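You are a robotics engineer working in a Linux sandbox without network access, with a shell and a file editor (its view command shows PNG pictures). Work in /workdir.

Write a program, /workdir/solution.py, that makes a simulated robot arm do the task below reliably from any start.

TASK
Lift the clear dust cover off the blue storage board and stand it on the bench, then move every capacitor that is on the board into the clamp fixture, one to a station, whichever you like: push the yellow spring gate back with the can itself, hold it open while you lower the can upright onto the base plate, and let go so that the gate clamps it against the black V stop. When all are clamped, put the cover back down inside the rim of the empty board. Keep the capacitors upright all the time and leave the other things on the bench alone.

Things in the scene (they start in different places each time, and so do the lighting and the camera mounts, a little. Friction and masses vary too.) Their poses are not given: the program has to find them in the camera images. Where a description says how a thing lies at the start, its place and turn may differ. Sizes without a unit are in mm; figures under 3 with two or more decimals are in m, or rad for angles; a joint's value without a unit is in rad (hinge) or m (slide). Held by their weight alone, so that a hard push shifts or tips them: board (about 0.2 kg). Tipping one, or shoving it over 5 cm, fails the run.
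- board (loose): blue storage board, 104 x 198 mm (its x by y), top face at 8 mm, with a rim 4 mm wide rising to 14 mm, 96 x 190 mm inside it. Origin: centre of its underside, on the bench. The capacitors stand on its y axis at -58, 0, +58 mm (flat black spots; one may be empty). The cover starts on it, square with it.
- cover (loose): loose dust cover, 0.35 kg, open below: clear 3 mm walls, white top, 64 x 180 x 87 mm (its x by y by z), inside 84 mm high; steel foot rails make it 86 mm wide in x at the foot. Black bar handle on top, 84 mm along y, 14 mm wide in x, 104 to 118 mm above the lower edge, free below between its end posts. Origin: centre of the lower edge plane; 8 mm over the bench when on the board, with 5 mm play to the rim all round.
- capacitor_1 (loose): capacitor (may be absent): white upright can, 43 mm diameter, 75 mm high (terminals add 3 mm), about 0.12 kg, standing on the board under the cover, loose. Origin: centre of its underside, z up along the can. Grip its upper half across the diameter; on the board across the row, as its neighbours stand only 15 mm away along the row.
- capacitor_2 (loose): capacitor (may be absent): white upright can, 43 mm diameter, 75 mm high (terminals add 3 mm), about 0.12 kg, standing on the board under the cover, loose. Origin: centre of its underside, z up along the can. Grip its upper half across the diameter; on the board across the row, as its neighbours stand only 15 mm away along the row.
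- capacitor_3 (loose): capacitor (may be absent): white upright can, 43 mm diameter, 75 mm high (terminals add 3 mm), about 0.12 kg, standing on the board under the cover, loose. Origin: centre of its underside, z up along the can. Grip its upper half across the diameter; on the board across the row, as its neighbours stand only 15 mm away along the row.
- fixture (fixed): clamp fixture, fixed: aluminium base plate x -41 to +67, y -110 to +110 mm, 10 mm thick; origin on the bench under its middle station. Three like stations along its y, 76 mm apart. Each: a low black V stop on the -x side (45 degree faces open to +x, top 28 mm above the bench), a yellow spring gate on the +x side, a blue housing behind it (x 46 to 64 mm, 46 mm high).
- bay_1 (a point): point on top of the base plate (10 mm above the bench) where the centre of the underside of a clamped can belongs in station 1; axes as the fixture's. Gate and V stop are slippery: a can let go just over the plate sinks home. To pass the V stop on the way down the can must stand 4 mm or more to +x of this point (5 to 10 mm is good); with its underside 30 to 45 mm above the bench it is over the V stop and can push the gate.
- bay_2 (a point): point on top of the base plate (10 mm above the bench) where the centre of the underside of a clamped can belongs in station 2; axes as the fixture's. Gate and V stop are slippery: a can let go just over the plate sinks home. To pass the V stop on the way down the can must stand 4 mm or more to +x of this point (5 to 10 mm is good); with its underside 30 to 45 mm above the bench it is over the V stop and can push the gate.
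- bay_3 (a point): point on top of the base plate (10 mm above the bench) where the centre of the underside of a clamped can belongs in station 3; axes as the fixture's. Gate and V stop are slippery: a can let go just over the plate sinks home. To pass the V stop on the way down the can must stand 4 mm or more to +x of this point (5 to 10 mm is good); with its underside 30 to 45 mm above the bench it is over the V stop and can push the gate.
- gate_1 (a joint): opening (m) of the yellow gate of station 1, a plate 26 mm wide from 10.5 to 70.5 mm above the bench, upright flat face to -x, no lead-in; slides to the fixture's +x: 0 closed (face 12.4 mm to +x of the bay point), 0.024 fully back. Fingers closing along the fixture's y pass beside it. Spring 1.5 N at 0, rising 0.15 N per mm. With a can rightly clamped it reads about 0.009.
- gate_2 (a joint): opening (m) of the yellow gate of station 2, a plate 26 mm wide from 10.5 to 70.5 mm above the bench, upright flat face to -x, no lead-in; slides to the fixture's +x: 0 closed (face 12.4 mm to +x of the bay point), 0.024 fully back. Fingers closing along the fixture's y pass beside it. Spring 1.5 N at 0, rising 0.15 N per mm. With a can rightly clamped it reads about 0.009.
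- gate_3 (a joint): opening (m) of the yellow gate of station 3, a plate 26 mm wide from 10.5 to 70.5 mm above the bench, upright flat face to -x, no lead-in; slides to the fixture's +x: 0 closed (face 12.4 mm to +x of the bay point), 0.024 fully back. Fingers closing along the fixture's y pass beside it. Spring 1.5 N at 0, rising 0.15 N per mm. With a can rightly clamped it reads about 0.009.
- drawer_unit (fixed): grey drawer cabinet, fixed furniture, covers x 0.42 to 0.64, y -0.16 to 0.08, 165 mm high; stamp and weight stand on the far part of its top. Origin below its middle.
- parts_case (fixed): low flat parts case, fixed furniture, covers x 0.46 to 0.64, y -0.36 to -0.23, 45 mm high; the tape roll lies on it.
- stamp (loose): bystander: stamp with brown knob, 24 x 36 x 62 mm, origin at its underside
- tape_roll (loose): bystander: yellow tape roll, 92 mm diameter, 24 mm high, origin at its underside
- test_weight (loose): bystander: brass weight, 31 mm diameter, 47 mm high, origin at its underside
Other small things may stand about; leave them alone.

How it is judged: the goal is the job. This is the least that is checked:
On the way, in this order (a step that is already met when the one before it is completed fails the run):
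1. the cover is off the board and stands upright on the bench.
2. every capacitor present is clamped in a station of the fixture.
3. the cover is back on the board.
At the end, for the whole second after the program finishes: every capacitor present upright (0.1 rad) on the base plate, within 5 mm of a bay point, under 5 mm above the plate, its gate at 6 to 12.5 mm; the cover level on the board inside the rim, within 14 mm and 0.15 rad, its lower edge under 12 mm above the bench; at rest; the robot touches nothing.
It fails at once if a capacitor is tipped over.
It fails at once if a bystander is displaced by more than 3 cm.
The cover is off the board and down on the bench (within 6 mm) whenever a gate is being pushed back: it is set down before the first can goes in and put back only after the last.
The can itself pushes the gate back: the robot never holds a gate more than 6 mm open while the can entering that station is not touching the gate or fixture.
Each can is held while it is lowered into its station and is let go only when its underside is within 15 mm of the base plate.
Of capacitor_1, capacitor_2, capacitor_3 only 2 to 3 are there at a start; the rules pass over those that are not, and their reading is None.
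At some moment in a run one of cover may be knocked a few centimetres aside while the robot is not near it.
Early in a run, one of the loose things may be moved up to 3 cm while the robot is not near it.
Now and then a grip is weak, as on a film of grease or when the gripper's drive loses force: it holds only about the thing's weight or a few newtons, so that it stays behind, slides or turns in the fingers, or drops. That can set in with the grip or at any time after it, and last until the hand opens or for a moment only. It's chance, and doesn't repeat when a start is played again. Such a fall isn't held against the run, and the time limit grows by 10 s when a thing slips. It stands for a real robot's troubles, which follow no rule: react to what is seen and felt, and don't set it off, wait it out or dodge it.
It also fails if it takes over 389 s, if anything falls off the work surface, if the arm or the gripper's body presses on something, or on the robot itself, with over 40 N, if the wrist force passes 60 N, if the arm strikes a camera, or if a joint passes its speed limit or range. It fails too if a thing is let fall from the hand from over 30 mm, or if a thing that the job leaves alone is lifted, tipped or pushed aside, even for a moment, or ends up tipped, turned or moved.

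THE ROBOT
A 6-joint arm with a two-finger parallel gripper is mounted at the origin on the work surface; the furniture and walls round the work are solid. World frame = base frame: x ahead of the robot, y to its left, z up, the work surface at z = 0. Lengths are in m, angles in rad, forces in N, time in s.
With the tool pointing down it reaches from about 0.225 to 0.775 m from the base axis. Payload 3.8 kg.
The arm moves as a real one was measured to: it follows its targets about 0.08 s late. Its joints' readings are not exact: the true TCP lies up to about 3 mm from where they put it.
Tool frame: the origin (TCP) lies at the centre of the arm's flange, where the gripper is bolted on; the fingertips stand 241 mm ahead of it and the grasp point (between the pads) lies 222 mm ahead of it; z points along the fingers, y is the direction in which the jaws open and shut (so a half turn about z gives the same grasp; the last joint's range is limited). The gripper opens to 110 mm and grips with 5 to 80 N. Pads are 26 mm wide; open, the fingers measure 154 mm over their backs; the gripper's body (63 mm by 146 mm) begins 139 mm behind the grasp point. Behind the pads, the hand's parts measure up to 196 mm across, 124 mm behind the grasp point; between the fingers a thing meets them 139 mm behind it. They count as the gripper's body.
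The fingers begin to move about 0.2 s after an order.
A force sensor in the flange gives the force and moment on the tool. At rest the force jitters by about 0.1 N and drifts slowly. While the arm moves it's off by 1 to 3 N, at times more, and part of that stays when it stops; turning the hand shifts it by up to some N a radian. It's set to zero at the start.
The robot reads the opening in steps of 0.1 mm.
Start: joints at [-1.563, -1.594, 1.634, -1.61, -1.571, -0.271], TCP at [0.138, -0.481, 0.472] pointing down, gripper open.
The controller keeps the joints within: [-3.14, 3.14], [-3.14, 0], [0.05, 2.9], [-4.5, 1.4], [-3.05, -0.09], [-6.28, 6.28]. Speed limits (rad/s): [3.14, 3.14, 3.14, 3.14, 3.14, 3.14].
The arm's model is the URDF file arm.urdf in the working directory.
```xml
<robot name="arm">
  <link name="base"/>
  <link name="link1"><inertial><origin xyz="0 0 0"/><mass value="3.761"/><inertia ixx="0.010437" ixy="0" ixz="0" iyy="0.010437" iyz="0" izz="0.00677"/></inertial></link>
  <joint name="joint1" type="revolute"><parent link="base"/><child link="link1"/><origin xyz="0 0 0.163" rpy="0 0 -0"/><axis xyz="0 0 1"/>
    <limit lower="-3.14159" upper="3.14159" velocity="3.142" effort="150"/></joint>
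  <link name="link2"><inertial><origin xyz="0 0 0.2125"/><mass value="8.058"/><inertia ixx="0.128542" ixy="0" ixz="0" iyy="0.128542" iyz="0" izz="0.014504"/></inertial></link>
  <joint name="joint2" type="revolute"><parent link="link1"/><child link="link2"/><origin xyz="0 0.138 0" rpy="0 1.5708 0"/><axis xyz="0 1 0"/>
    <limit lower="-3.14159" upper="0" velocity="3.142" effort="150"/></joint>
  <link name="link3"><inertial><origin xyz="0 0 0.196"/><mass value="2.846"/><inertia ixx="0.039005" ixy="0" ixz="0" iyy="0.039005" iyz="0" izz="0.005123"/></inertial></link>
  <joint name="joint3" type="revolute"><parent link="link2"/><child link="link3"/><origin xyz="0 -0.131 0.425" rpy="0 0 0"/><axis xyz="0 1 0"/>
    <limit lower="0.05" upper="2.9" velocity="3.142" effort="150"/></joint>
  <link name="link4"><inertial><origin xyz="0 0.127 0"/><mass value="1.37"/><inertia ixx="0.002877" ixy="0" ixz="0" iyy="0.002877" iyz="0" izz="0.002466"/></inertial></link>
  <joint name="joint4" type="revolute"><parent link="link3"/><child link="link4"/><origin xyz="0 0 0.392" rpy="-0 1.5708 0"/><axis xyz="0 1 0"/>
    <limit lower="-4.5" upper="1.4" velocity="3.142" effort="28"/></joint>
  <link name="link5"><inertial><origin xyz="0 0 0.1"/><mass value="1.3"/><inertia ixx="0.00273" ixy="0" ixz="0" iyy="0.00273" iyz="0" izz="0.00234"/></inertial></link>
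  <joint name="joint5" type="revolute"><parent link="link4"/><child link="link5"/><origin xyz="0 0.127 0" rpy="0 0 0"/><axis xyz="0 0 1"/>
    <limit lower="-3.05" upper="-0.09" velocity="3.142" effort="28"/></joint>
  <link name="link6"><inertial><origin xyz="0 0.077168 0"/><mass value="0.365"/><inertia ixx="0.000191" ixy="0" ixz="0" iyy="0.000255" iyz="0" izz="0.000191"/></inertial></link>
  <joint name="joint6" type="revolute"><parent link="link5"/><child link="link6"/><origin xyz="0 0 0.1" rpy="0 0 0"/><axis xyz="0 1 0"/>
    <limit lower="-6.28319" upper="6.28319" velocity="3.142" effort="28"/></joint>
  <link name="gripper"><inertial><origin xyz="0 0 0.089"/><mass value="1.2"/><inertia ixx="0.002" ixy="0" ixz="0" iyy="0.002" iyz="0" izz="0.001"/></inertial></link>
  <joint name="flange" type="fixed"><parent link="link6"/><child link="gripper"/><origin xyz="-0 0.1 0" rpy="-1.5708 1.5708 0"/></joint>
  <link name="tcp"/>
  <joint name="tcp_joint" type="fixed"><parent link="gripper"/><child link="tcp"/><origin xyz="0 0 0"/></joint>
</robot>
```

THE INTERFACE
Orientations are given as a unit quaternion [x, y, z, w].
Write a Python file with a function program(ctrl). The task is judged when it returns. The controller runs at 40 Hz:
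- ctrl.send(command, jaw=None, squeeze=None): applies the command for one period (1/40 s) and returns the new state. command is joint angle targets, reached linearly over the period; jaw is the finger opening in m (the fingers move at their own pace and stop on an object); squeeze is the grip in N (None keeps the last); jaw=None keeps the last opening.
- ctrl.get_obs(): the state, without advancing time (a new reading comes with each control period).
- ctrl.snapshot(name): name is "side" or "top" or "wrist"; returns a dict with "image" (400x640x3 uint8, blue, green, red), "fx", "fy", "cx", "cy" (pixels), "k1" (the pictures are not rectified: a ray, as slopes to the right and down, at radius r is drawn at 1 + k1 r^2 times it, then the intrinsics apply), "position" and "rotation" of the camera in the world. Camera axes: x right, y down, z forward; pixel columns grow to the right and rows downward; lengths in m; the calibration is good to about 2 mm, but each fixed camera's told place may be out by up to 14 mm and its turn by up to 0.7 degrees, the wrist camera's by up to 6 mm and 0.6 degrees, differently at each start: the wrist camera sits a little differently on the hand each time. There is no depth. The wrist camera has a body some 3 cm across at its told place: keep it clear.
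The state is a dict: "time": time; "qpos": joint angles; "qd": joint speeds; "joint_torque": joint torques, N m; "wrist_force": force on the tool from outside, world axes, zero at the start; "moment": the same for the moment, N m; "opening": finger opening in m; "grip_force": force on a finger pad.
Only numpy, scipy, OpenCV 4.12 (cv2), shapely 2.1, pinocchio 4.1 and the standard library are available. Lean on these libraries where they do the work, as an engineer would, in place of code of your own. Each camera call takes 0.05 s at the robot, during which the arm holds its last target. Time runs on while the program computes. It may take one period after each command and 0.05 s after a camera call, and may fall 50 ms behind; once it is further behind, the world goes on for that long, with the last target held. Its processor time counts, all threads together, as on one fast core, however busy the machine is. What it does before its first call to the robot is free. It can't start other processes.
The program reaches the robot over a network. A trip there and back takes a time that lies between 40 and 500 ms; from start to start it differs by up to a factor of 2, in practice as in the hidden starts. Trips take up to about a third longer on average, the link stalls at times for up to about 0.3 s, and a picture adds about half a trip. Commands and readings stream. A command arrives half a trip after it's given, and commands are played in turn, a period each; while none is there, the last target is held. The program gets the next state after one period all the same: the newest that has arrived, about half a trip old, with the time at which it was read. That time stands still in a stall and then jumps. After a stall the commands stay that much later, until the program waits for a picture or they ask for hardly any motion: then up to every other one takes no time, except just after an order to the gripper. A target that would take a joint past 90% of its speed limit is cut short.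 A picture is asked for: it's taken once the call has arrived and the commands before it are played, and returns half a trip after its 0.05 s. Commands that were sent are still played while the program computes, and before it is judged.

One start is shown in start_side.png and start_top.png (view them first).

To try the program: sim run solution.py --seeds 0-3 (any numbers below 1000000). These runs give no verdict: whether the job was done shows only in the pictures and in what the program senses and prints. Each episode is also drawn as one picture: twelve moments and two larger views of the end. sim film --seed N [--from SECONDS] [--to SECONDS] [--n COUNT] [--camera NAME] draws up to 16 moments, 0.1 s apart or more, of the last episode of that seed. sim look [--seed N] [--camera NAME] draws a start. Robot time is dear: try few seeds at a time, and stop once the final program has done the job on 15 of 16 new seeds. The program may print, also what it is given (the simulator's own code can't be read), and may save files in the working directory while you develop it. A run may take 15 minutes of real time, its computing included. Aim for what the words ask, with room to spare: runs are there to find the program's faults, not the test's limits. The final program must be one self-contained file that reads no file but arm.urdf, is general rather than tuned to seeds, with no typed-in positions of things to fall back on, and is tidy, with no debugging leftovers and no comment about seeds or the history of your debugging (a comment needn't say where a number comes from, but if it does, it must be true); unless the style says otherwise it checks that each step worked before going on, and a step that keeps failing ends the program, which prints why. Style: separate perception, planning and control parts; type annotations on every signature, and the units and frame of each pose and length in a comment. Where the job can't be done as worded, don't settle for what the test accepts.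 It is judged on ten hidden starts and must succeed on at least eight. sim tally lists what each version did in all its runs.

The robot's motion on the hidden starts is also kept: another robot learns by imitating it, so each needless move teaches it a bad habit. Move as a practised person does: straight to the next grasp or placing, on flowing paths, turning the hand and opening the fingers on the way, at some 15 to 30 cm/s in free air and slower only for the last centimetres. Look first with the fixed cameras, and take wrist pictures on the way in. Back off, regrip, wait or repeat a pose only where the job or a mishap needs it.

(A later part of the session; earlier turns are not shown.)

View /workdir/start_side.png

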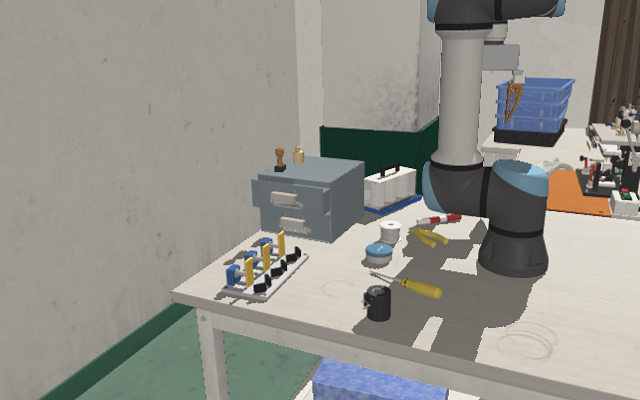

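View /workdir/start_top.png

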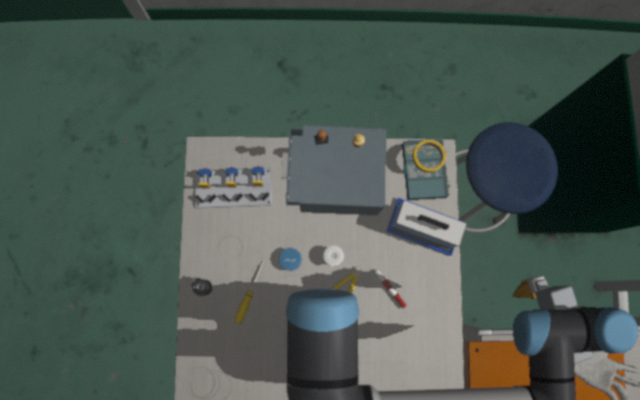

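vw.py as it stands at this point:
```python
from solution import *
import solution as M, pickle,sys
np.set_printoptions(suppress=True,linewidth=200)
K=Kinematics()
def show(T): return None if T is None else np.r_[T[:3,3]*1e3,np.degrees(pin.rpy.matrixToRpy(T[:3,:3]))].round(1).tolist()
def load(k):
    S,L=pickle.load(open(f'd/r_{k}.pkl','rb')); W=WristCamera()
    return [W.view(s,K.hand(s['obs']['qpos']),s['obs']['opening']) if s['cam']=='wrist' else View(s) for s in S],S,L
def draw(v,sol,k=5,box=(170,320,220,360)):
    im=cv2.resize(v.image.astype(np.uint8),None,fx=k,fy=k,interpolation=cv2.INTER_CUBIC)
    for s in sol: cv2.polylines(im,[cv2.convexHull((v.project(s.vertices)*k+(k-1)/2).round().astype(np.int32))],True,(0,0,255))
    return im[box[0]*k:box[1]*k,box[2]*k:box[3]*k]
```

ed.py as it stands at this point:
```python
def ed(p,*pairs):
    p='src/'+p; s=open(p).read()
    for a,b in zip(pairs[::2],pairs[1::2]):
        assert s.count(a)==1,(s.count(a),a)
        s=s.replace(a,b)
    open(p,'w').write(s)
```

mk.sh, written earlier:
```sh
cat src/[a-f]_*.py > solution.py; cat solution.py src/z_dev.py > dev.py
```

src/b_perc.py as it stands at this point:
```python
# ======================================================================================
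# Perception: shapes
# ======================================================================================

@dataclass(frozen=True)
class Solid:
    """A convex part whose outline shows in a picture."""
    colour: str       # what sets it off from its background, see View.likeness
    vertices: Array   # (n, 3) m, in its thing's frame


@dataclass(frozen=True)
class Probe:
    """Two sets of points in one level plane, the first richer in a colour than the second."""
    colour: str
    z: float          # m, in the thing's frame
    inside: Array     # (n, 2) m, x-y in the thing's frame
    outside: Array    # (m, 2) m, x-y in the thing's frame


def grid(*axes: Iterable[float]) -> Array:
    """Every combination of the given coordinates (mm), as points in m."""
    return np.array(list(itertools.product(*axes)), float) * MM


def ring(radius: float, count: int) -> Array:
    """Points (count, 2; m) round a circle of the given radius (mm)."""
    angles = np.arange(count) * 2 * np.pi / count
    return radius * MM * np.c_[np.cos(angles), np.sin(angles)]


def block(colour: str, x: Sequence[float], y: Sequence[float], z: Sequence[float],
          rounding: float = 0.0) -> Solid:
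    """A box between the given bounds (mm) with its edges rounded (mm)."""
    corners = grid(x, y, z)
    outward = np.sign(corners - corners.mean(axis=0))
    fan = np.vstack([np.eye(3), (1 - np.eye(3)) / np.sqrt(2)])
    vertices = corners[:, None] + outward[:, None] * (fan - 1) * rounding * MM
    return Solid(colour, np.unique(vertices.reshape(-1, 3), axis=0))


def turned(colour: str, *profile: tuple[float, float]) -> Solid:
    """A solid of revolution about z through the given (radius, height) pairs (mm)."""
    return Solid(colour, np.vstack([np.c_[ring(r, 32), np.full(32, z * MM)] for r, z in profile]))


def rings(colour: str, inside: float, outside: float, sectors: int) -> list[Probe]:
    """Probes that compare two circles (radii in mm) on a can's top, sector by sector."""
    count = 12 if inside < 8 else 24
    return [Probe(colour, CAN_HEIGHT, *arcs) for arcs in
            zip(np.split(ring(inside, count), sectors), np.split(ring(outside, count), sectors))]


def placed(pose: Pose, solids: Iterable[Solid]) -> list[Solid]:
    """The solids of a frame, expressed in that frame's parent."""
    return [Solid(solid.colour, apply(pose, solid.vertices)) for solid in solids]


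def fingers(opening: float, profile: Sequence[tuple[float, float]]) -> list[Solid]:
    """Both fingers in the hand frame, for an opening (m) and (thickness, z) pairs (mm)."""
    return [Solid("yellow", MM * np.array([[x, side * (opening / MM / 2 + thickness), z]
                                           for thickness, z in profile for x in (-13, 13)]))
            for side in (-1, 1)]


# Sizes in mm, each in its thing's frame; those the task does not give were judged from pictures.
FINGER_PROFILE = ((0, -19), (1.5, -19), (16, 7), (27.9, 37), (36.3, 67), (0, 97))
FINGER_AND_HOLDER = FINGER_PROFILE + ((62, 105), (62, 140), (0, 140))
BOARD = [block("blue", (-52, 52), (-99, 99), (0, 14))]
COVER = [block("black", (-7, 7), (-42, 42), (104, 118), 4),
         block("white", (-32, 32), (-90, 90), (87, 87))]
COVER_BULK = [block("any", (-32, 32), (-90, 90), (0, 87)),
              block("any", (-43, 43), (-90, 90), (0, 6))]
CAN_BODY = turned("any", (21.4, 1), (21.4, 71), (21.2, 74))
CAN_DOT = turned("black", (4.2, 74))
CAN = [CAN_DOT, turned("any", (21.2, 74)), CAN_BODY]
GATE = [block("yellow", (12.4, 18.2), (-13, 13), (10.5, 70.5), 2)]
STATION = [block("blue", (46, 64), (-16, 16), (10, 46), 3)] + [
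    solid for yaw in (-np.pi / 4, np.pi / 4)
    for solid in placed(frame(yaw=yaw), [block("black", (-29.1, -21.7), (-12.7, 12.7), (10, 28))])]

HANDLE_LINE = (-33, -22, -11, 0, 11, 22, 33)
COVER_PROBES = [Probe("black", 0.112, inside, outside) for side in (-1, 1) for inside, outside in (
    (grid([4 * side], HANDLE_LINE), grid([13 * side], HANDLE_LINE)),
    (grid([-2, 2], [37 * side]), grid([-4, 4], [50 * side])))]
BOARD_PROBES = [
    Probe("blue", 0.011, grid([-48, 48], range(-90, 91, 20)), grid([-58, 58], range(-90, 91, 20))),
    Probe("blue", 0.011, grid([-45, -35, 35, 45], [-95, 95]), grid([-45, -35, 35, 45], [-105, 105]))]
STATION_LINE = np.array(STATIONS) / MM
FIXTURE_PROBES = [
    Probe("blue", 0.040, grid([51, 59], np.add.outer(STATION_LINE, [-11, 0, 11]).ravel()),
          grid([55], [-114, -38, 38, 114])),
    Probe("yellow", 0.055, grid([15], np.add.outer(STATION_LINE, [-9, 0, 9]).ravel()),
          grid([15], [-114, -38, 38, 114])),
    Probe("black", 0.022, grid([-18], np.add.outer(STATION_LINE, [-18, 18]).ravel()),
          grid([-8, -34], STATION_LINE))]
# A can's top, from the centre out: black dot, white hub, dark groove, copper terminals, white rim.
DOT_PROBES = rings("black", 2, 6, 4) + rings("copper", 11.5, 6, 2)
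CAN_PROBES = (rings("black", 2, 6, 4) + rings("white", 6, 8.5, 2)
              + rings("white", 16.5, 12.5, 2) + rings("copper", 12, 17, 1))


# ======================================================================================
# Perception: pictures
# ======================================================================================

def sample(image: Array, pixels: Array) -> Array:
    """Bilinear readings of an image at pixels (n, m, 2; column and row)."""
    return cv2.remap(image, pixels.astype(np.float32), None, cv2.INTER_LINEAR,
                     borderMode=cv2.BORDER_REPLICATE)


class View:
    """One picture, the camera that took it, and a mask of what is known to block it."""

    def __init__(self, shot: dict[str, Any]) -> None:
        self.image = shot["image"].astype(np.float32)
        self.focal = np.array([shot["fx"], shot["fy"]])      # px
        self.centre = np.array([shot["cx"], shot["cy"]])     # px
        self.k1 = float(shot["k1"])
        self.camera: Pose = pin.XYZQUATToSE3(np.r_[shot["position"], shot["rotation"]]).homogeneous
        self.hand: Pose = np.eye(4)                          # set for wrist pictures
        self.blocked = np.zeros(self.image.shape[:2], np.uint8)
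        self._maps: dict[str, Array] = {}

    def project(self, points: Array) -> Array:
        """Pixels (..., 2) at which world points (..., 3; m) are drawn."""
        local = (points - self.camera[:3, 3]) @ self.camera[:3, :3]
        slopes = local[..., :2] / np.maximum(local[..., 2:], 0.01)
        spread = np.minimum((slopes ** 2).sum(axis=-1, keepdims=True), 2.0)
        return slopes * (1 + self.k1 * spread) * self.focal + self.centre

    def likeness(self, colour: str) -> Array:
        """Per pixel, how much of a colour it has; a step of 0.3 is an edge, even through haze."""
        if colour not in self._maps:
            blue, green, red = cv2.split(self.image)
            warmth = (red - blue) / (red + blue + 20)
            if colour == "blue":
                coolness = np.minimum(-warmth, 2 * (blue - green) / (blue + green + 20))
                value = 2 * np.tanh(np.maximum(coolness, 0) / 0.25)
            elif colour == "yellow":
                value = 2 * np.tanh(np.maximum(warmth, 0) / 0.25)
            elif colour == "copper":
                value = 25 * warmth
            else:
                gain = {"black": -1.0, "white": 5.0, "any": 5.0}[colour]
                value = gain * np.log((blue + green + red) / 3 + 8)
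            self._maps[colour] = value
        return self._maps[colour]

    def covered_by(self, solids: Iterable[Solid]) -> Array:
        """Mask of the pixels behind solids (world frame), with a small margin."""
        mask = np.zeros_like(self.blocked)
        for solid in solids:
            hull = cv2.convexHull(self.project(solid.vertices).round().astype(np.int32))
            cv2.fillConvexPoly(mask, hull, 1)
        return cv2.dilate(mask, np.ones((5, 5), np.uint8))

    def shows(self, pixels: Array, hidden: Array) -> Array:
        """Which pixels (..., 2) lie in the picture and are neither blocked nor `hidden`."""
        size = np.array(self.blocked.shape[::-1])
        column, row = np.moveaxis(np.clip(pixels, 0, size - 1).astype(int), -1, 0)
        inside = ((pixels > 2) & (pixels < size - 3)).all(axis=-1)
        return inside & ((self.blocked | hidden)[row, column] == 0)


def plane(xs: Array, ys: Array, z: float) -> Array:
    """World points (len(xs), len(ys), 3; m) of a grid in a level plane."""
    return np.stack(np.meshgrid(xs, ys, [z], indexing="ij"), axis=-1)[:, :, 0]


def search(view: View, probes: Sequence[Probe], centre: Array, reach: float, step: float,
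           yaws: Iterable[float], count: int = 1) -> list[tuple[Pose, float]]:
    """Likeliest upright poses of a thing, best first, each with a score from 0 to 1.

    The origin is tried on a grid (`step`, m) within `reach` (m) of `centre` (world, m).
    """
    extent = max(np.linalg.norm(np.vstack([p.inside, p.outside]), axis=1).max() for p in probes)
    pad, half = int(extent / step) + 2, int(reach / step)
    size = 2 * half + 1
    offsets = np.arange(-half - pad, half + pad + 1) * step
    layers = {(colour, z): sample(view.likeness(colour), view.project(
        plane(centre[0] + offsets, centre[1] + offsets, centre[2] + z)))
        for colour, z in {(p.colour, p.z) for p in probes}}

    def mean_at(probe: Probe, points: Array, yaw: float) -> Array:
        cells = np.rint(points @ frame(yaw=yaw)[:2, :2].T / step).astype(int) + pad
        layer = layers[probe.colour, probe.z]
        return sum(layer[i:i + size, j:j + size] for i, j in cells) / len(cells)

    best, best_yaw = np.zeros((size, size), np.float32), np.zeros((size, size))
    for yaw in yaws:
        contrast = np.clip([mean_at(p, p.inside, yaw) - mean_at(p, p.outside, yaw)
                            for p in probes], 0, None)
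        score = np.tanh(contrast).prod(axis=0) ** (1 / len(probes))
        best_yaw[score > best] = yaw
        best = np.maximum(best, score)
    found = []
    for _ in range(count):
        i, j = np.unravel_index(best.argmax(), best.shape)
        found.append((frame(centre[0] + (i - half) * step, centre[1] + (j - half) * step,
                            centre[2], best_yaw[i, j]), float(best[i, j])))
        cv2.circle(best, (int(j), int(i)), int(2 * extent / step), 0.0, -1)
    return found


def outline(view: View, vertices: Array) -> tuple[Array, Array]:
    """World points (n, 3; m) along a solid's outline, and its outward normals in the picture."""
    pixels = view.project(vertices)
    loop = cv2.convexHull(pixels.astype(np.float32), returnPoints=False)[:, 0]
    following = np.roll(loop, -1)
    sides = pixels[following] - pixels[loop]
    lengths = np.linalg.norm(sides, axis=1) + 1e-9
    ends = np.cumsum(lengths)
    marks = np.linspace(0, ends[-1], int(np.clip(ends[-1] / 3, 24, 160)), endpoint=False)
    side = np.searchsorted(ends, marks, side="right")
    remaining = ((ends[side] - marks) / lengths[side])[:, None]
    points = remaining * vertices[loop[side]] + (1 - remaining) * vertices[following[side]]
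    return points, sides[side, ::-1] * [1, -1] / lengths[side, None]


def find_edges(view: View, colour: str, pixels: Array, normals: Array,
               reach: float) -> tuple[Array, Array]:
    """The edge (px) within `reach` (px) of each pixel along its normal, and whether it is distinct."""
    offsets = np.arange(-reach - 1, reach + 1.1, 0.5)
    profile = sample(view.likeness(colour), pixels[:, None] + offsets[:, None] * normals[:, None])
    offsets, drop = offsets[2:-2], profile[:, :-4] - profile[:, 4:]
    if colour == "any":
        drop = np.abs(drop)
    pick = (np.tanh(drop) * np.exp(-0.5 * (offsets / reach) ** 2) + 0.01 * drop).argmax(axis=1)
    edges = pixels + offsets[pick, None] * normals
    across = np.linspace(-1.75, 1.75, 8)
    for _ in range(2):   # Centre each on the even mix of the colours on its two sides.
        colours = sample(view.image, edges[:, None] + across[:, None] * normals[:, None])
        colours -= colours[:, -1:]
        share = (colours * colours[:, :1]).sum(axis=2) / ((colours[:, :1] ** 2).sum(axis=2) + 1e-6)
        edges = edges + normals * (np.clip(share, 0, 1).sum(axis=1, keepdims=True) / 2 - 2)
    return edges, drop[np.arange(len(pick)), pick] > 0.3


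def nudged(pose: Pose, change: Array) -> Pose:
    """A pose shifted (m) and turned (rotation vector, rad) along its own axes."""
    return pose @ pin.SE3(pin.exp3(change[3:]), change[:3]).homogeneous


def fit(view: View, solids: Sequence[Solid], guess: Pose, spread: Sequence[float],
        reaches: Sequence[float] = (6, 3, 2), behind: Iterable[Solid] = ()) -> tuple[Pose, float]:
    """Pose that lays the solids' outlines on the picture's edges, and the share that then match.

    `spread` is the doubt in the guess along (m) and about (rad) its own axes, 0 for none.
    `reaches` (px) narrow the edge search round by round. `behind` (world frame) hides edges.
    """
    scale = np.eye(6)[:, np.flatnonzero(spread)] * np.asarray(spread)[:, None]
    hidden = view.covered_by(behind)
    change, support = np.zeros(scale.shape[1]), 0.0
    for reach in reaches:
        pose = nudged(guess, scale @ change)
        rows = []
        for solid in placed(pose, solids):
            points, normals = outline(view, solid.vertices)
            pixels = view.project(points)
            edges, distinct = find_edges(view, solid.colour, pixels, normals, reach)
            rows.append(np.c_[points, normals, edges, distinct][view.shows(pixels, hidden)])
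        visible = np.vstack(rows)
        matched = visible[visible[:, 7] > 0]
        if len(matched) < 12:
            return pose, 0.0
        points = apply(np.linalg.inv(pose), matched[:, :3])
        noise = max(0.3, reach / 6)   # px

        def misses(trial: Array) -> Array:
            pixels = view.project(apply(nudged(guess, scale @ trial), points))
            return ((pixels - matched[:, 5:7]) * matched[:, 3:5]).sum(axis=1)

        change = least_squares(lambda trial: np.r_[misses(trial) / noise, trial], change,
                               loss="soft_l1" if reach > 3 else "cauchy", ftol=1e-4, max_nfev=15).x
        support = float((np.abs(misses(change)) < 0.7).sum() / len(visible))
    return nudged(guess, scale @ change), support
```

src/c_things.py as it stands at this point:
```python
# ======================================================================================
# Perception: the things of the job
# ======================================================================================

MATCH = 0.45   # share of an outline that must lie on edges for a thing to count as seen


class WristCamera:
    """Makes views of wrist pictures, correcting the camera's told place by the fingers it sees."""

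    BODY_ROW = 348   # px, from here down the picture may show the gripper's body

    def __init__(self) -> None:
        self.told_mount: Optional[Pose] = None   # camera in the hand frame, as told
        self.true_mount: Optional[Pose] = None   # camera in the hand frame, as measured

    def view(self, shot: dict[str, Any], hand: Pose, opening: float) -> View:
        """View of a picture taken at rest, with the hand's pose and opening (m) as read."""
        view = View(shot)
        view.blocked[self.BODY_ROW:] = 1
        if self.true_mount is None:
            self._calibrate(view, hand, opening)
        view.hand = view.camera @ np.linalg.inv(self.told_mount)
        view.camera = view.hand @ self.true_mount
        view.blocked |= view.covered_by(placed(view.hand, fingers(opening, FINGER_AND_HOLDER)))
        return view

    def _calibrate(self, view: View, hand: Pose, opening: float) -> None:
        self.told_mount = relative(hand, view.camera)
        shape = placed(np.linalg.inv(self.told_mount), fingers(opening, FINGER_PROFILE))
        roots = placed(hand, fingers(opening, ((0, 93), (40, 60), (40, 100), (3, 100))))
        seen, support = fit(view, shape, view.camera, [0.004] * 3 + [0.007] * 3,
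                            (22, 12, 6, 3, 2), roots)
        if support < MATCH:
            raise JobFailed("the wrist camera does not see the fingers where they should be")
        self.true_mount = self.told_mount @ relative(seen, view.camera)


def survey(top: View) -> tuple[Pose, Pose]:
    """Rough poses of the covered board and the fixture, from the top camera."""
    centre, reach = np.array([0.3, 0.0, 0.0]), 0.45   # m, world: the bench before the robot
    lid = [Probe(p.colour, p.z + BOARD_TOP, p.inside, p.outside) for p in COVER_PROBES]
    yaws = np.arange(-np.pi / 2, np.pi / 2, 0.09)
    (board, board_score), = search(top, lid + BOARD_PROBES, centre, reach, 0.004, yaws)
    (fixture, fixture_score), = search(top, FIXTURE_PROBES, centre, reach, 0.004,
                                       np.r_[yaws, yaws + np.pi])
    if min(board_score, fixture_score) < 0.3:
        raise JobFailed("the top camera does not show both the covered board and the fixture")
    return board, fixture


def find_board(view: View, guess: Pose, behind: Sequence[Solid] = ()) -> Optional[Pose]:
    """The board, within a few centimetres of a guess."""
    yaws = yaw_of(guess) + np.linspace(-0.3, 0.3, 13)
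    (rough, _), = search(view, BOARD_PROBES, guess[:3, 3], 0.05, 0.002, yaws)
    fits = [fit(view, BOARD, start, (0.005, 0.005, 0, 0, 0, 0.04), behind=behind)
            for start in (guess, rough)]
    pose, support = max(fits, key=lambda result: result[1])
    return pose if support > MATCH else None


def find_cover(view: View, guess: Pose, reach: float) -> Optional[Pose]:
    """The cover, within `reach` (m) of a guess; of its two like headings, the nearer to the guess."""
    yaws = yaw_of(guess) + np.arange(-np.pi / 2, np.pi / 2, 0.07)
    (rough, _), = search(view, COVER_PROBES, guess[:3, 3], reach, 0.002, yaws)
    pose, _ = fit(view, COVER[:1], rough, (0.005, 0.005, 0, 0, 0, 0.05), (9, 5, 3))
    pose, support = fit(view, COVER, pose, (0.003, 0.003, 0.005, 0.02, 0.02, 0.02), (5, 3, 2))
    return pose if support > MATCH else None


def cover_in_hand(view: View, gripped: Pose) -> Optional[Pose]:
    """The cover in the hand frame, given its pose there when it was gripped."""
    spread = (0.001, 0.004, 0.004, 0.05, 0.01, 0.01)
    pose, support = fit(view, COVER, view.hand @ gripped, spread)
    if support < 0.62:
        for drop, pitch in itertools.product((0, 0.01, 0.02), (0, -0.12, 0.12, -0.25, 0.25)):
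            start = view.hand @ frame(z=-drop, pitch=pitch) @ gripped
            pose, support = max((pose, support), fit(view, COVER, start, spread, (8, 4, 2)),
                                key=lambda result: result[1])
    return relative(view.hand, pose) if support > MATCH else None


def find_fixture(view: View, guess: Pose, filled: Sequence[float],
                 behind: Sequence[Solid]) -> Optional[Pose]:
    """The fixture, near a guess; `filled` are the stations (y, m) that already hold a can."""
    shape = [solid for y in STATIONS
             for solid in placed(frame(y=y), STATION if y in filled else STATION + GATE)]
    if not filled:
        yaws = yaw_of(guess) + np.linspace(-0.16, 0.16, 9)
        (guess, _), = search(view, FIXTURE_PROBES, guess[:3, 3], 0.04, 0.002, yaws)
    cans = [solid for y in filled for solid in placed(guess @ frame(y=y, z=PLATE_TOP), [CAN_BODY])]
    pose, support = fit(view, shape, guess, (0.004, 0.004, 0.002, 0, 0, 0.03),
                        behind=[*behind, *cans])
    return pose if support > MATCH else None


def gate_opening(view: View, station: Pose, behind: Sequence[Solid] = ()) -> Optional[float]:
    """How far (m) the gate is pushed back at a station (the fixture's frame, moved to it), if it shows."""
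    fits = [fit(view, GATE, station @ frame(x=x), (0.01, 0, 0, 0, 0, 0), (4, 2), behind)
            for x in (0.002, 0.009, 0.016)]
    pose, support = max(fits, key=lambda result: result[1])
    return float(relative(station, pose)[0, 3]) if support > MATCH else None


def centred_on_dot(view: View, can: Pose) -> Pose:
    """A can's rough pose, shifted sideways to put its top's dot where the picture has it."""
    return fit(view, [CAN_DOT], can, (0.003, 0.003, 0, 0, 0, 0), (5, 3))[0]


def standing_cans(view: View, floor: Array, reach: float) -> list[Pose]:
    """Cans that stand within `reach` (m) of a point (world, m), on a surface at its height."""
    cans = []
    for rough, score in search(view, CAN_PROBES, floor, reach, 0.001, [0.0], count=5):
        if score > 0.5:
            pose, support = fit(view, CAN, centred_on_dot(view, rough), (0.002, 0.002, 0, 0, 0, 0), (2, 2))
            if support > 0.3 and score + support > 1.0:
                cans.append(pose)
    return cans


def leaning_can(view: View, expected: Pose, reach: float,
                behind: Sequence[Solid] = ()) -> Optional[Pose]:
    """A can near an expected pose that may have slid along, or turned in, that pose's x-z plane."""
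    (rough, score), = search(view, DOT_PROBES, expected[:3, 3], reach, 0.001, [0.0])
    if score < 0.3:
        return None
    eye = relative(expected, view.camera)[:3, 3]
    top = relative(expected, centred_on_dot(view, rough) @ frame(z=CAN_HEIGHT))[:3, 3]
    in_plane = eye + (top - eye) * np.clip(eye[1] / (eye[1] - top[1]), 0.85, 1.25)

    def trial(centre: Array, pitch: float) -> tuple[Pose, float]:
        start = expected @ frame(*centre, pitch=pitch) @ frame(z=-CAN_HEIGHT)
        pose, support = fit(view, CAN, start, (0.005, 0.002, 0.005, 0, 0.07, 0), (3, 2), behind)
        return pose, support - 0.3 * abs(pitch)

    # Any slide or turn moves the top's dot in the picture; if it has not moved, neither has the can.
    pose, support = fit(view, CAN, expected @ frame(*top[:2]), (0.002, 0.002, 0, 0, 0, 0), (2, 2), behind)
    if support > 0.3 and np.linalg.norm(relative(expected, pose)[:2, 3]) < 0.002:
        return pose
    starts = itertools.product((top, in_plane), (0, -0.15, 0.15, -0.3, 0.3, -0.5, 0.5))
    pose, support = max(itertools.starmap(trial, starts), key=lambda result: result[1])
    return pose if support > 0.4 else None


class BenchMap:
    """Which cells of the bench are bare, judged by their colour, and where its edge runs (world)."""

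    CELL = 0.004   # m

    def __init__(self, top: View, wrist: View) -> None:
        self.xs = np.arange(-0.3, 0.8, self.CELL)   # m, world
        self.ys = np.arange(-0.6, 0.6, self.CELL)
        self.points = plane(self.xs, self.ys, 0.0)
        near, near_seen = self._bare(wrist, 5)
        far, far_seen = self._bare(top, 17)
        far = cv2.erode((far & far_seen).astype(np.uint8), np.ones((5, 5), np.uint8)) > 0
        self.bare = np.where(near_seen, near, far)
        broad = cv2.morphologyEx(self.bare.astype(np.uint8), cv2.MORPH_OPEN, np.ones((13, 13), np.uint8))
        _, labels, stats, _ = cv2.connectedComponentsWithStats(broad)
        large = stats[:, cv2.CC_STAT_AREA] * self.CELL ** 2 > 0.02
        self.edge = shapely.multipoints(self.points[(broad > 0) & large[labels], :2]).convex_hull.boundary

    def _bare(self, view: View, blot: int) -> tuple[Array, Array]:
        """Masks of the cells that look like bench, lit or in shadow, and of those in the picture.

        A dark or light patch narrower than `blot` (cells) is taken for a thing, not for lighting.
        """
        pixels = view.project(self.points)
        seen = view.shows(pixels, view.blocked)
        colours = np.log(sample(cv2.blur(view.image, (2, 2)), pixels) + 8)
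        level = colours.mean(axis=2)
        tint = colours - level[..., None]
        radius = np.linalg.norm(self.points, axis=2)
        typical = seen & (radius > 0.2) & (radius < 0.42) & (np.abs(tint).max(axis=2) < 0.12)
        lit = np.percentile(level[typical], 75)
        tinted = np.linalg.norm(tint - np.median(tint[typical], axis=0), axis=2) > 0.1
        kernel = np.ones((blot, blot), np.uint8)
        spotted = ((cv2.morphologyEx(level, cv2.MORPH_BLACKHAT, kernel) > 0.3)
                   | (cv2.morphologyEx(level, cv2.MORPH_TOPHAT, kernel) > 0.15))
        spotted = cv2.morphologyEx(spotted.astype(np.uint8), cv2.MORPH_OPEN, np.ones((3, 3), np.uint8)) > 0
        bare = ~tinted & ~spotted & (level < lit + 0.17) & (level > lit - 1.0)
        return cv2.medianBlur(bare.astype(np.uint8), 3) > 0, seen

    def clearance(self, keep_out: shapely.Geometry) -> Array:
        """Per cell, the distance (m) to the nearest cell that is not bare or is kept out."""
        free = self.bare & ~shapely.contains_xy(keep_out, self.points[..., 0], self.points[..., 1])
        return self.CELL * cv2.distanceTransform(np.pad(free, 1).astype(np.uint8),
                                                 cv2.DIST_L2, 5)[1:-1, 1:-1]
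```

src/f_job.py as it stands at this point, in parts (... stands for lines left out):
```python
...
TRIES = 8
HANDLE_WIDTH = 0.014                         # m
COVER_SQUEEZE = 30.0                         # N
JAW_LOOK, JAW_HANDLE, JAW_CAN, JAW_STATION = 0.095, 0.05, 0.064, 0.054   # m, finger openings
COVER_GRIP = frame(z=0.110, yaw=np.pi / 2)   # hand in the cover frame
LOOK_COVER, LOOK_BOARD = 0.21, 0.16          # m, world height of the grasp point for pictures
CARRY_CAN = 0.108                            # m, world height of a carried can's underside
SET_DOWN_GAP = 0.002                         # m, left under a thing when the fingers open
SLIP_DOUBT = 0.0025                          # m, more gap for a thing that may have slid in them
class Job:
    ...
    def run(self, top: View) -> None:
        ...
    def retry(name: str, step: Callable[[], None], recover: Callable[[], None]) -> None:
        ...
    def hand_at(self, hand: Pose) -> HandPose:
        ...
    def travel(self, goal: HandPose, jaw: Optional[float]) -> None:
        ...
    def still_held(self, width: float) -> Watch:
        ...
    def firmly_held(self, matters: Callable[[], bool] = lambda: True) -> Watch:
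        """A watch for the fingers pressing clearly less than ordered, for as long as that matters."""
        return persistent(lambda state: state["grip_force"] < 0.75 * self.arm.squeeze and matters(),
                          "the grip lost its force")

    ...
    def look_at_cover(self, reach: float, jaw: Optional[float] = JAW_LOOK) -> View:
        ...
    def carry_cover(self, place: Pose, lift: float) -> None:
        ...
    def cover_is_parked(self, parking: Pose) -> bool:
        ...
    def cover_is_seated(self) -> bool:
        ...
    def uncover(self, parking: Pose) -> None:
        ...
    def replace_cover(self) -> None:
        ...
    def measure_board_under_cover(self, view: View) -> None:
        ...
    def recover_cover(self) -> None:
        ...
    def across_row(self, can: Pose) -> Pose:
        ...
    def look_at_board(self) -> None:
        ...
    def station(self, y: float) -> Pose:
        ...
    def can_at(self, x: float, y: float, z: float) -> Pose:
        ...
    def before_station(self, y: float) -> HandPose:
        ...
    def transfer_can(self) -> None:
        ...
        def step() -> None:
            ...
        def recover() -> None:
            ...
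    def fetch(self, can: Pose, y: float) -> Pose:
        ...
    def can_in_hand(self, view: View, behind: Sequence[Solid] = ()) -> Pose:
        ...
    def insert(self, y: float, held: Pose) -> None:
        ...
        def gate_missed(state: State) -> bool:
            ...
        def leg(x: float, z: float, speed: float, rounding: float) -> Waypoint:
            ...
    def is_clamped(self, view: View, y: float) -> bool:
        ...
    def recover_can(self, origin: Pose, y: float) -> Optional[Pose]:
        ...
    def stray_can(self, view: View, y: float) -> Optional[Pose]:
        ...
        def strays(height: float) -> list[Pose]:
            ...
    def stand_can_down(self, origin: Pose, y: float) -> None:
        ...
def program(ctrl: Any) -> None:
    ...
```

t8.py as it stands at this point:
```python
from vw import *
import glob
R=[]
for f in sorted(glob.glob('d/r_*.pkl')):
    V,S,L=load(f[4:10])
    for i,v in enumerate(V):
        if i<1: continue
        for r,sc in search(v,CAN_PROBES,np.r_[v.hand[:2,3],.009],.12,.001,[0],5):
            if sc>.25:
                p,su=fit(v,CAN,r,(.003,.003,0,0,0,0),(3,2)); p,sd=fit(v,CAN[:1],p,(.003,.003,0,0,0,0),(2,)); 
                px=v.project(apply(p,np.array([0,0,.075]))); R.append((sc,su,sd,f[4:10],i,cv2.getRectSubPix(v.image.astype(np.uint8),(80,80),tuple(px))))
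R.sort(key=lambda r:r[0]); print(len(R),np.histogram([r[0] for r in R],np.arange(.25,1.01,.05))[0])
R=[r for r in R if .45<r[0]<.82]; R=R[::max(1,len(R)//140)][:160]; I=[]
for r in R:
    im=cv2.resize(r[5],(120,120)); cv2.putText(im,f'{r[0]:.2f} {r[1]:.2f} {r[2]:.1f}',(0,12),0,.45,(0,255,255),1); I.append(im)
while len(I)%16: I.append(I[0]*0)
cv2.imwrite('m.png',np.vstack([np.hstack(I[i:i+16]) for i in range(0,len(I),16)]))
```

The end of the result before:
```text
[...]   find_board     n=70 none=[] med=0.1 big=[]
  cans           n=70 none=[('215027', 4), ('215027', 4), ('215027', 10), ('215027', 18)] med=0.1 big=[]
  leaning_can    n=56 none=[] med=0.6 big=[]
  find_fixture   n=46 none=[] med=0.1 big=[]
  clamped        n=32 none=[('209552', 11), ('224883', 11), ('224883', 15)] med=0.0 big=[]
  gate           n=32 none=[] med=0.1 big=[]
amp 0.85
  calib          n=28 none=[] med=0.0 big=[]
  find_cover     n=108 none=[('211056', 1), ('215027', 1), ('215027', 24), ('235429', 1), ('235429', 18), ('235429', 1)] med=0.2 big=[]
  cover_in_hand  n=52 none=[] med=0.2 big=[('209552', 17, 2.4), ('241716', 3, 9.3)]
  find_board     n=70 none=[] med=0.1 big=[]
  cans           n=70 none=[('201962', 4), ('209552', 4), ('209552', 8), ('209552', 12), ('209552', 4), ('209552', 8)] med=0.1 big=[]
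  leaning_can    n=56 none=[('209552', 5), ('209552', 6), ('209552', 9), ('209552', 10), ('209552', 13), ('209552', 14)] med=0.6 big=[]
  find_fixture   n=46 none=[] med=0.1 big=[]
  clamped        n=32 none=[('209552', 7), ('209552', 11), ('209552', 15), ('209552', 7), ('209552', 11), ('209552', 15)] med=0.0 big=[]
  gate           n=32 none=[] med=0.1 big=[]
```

```bash
cd /workdir; cat > hz2.py <<'E'
from vw import *
import re,ast
def haze(v,P,amp,sg=70):
    yy,xx=np.mgrid[:400,:640]; c=v.project(P); al=(amp*np.exp(-((xx-c[0])**2+(yy-c[1])**2)/2/sg**2))[...,None]
    v.image=(v.image*(1-al)+al*(.5*cv2.GaussianBlur(v.image,(0,0),4)+.5*np.array([190,195,200]))).round().astype(np.float32); v._maps={}
f0=M.fit
def fit(*a,**k): r=f0(*a,**k); print('  fit',round(r[1],2),end=''); return r
M.fit=fit; I=[]
for k,i in ((215027,4),(209552,11),(224883,11),(209552,4)):
  for amp in (0,.6):
    V,S,L=load(k); v=V[i]; haze(v,v.hand[:3,3],amp); r=search(v,CAN_PROBES,np.r_[v.hand[:2,3],.009],.07,.001,[0],4); print('\n',k,i,amp,[round(x[1],2) for x in r],end=''); print(len(standing_cans(v,np.r_[v.hand[:2,3],.009],.07)),end='')
  I.append(draw(v,[],2,(100,340,180,400)))
for amp in (0,.6):
    V,S,L=load(235429); v=V[1]; haze(v,v.hand[:3,3],amp); g=frame(*v.hand[:2,3],.008,yaw_of(v.hand)-np.pi/2); print('\n',show(search(v,COVER_PROBES,g[:3,3],.06,.002,yaw_of(g)+np.arange(-np.pi/2,np.pi/2,.07))[0][0])); print(show(find_cover(v,g,.06)))
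I.append(draw(v,[],2,(80,320,180,400))); cv2.imwrite('m.png',np.hstack(I))
E
python3 hz2.py
```

View /workdir/m.png

```text
  fit 0.98
 215027 4 0 [0.86, 0.83, 0.82, 0.25]  fit 1.0  fit 0.88  fit 1.0  fit 0.93  fit 1.0  fit 0.993  fit 0.98
 215027 4 0.6 [0.7, 0.47, 0.43, 0.1]  fit 1.0  fit 0.931  fit 0.89
 209552 11 0 [0.92, 0.47, 0.4, 0.24]  fit 1.0  fit 0.91  fit 0.89
 209552 11 0.6 [0.44, 0.39, 0.19, 0.13]0  fit 0.95
 224883 11 0 [0.92, 0.43, 0.41, 0.3]  fit 1.0  fit 0.851  fit 0.95
 224883 11 0.6 [0.45, 0.31, 0.27, 0.25]0  fit 0.89
 209552 4 0 [0.94, 0.93, 0.93, 0.25]  fit 1.0  fit 0.94  fit 1.0  fit 0.94  fit 1.0  fit 0.893  fit 0.89
 209552 4 0.6 [0.77, 0.57, 0.55, 0.1]  fit 1.0  fit 0.93  fit 1.0  fit 0.87  fit 1.0  fit 0.953  fit 0.87
 [374.0, -272.0, 8.0, 0.0, 0.0, -35.0]
  fit 0.88  fit 0.91[376.2, -267.4, 6.9, 0.1, 0.7, -31.2]
  fit 0.87
 [424.0, -310.0, 8.0, 0.0, -0.0, 5.1]
  fit 0.48  fit 0.19None
```

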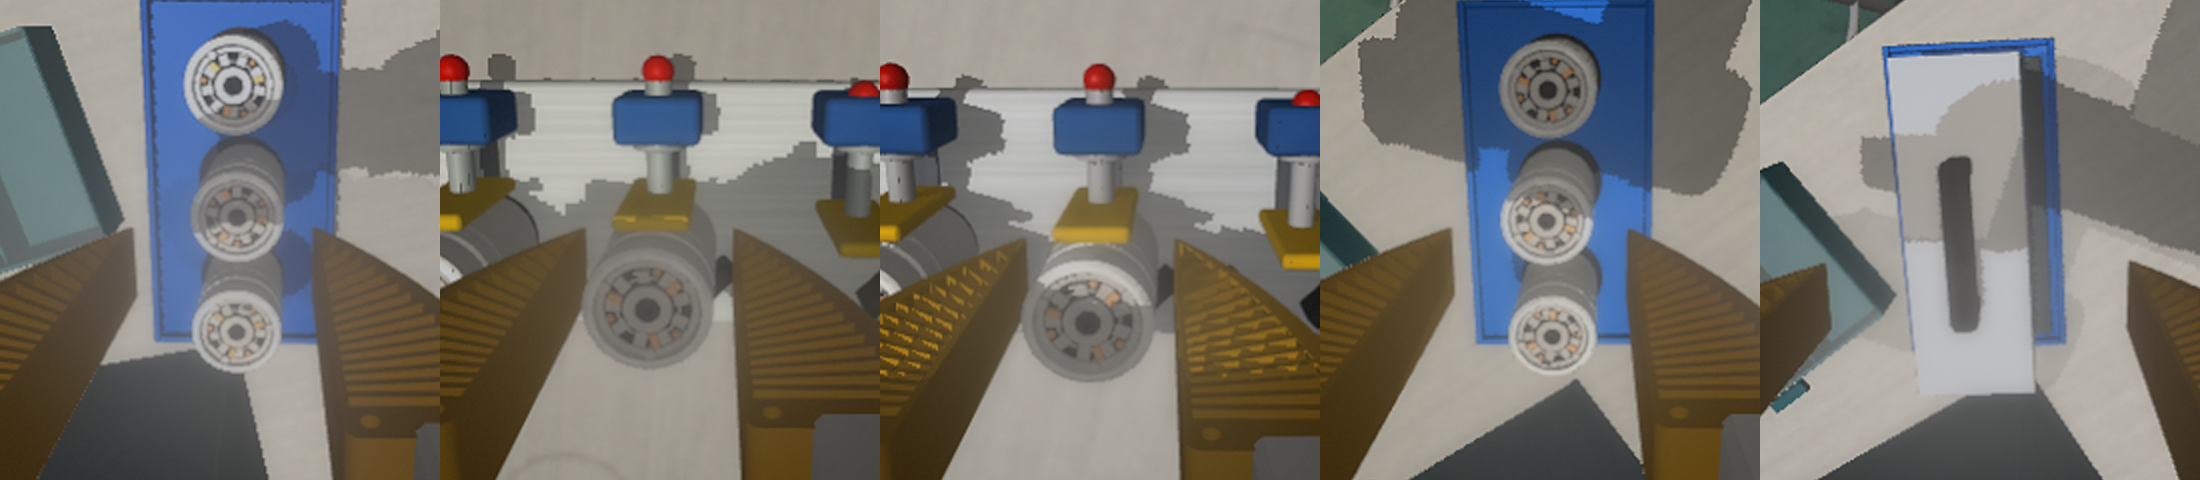

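```bash
cd /workdir; python3 - <<'E'
from ed import ed
ed('b_perc.py','int(2 * extent / step), 0.0, -1)','int(0.03 / step), 0.0, -1)','''    """Likeliest upright poses of a thing, best first, each with a score from 0 to 1.
''','''    """Likeliest upright poses of a thing, 3 cm or more apart, best first, with scores from 0 to 1.
''')
ed('c_things.py','''[0.0], count=5):
        if score > 0.5:''','''[0.0], count=8):
        if score > 0.15:''','''    (rough, _), = search(view, COVER_PROBES, guess[:3, 3], reach, 0.002, yaws)
    pose, _ = fit(view, COVER[:1], rough, (0.005, 0.005, 0, 0, 0, 0.05), (9, 5, 3))
    pose, support = fit(view, COVER, pose, (0.003, 0.003, 0.005, 0.02, 0.02, 0.02), (5, 3, 2))
    return pose if support > MATCH else None
''','''    best, best_support = None, MATCH
    for rough, _ in search(view, COVER_PROBES, guess[:3, 3], reach, 0.002, yaws, count=4):
        pose, _ = fit(view, COVER[:1], rough, (0.005, 0.005, 0, 0, 0, 0.05), (9, 5, 3))
        pose, support = fit(view, COVER, pose, (0.003, 0.003, 0.005, 0.02, 0.02, 0.02), (5, 3, 2))
        if support > best_support:
            best, best_support = pose, support
        if support > 0.7:
            break
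    return best
''','''    if score < 0.3:
        return None''','''    if score < 0.1:
        return None''','score + support > 1.0','score + support > 0.95')
ed('f_job.py','''                          "the grip lost its force")''','''                          "the grip lost its force", 6)''')
E
sh mk.sh; OMP_NUM_THREADS=1 python3 hz.py 0 .6 .8; cat > t10.py <<'E'
from vw import *
import glob
R=[]
for f in sorted(glob.glob('d/r_*.pkl')):
    V,S,L=load(f[4:10])
    for i,v in enumerate(V[1:],1):
        for r,sc in search(v,CAN_PROBES,np.r_[v.hand[:2,3],.004],.2,.001,[0],8):
            if sc>.15:
                p,su=fit(v,CAN,centred_on_dot(v,r),(.002,.002,0,0,0,0),(2,2))
                if su>.3 and sc+su>.85: R.append((sc,su,cv2.getRectSubPix(v.image.astype(np.uint8),(80,80),tuple(v.project(apply(p,np.array([0,0,.075])))))))
R.sort(key=lambda r:r[0]+r[1]); I=[]
for r in R[:64]:
    im=cv2.resize(r[2],(120,120)); cv2.putText(im,f'{r[0]:.2f} {r[1]:.2f}',(0,12),0,.45,(0,255,255),1); I.append(im)
cv2.imwrite('m.png',np.vstack([np.hstack(I[i:i+16]) for i in range(0,64,16)]))
E
python3 t10.py
```

View /workdir/m.png

```text
amp 0.0
  calib          n=17 none=[] med=0.0 big=[]
  find_cover     n=60 none=[] med=0.1 big=[]
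  cover_in_hand  n=29 none=[] med=0.1 big=[]
  find_board     n=39 none=[] med=0.1 big=[]
  cans           n=39 none=[('213155', 4)] med=0.1 big=[]
  leaning_can    n=34 none=[] med=0.6 big=[]
  find_fixture   n=27 none=[] med=0.1 big=[]
  clamped        n=20 none=[] med=0.0 big=[]
  gate           n=20 none=[] med=0.1 big=[]
amp 0.6
  calib          n=28 none=[] med=0.0 big=[]
  find_cover     n=108 none=[] med=0.1 big=[]
  cover_in_hand  n=52 none=[] med=0.1 big=[]
  find_board     n=70 none=[] med=0.1 big=[]
  cans           n=70 none=[] med=0.1 big=[]
  leaning_can    n=56 none=[] med=0.6 big=[]
  find_fixture   n=46 none=[] med=0.1 big=[]
  clamped        n=32 none=[] med=0.0 big=[]
  gate           n=32 none=[] med=0.1 big=[]
amp 0.8
  calib          n=28 none=[] med=0.0 big=[]
  find_cover     n=108 none=[] med=0.1 big=[]
  cover_in_hand  n=52 none=[] med=0.1 big=[('211056', 22, 3.2)]
  find_board     n=70 none=[] med=0.1 big=[]
  cans           n=70 none=[('201962', 4), ('215027', 4), ('224883', 4), ('228587', 11), ('230907', 4)] med=0.1 big=[]
  leaning_can    n=56 none=[] med=0.6 big=[]
  find_fixture   n=46 none=[] med=0.1 big=[]
  clamped        n=32 none=[('209552', 15), ('224883', 7), ('224883', 11), ('224883', 15)] med=0.0 big=[]
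  gate           n=32 none=[] med=0.1 big=[]
```

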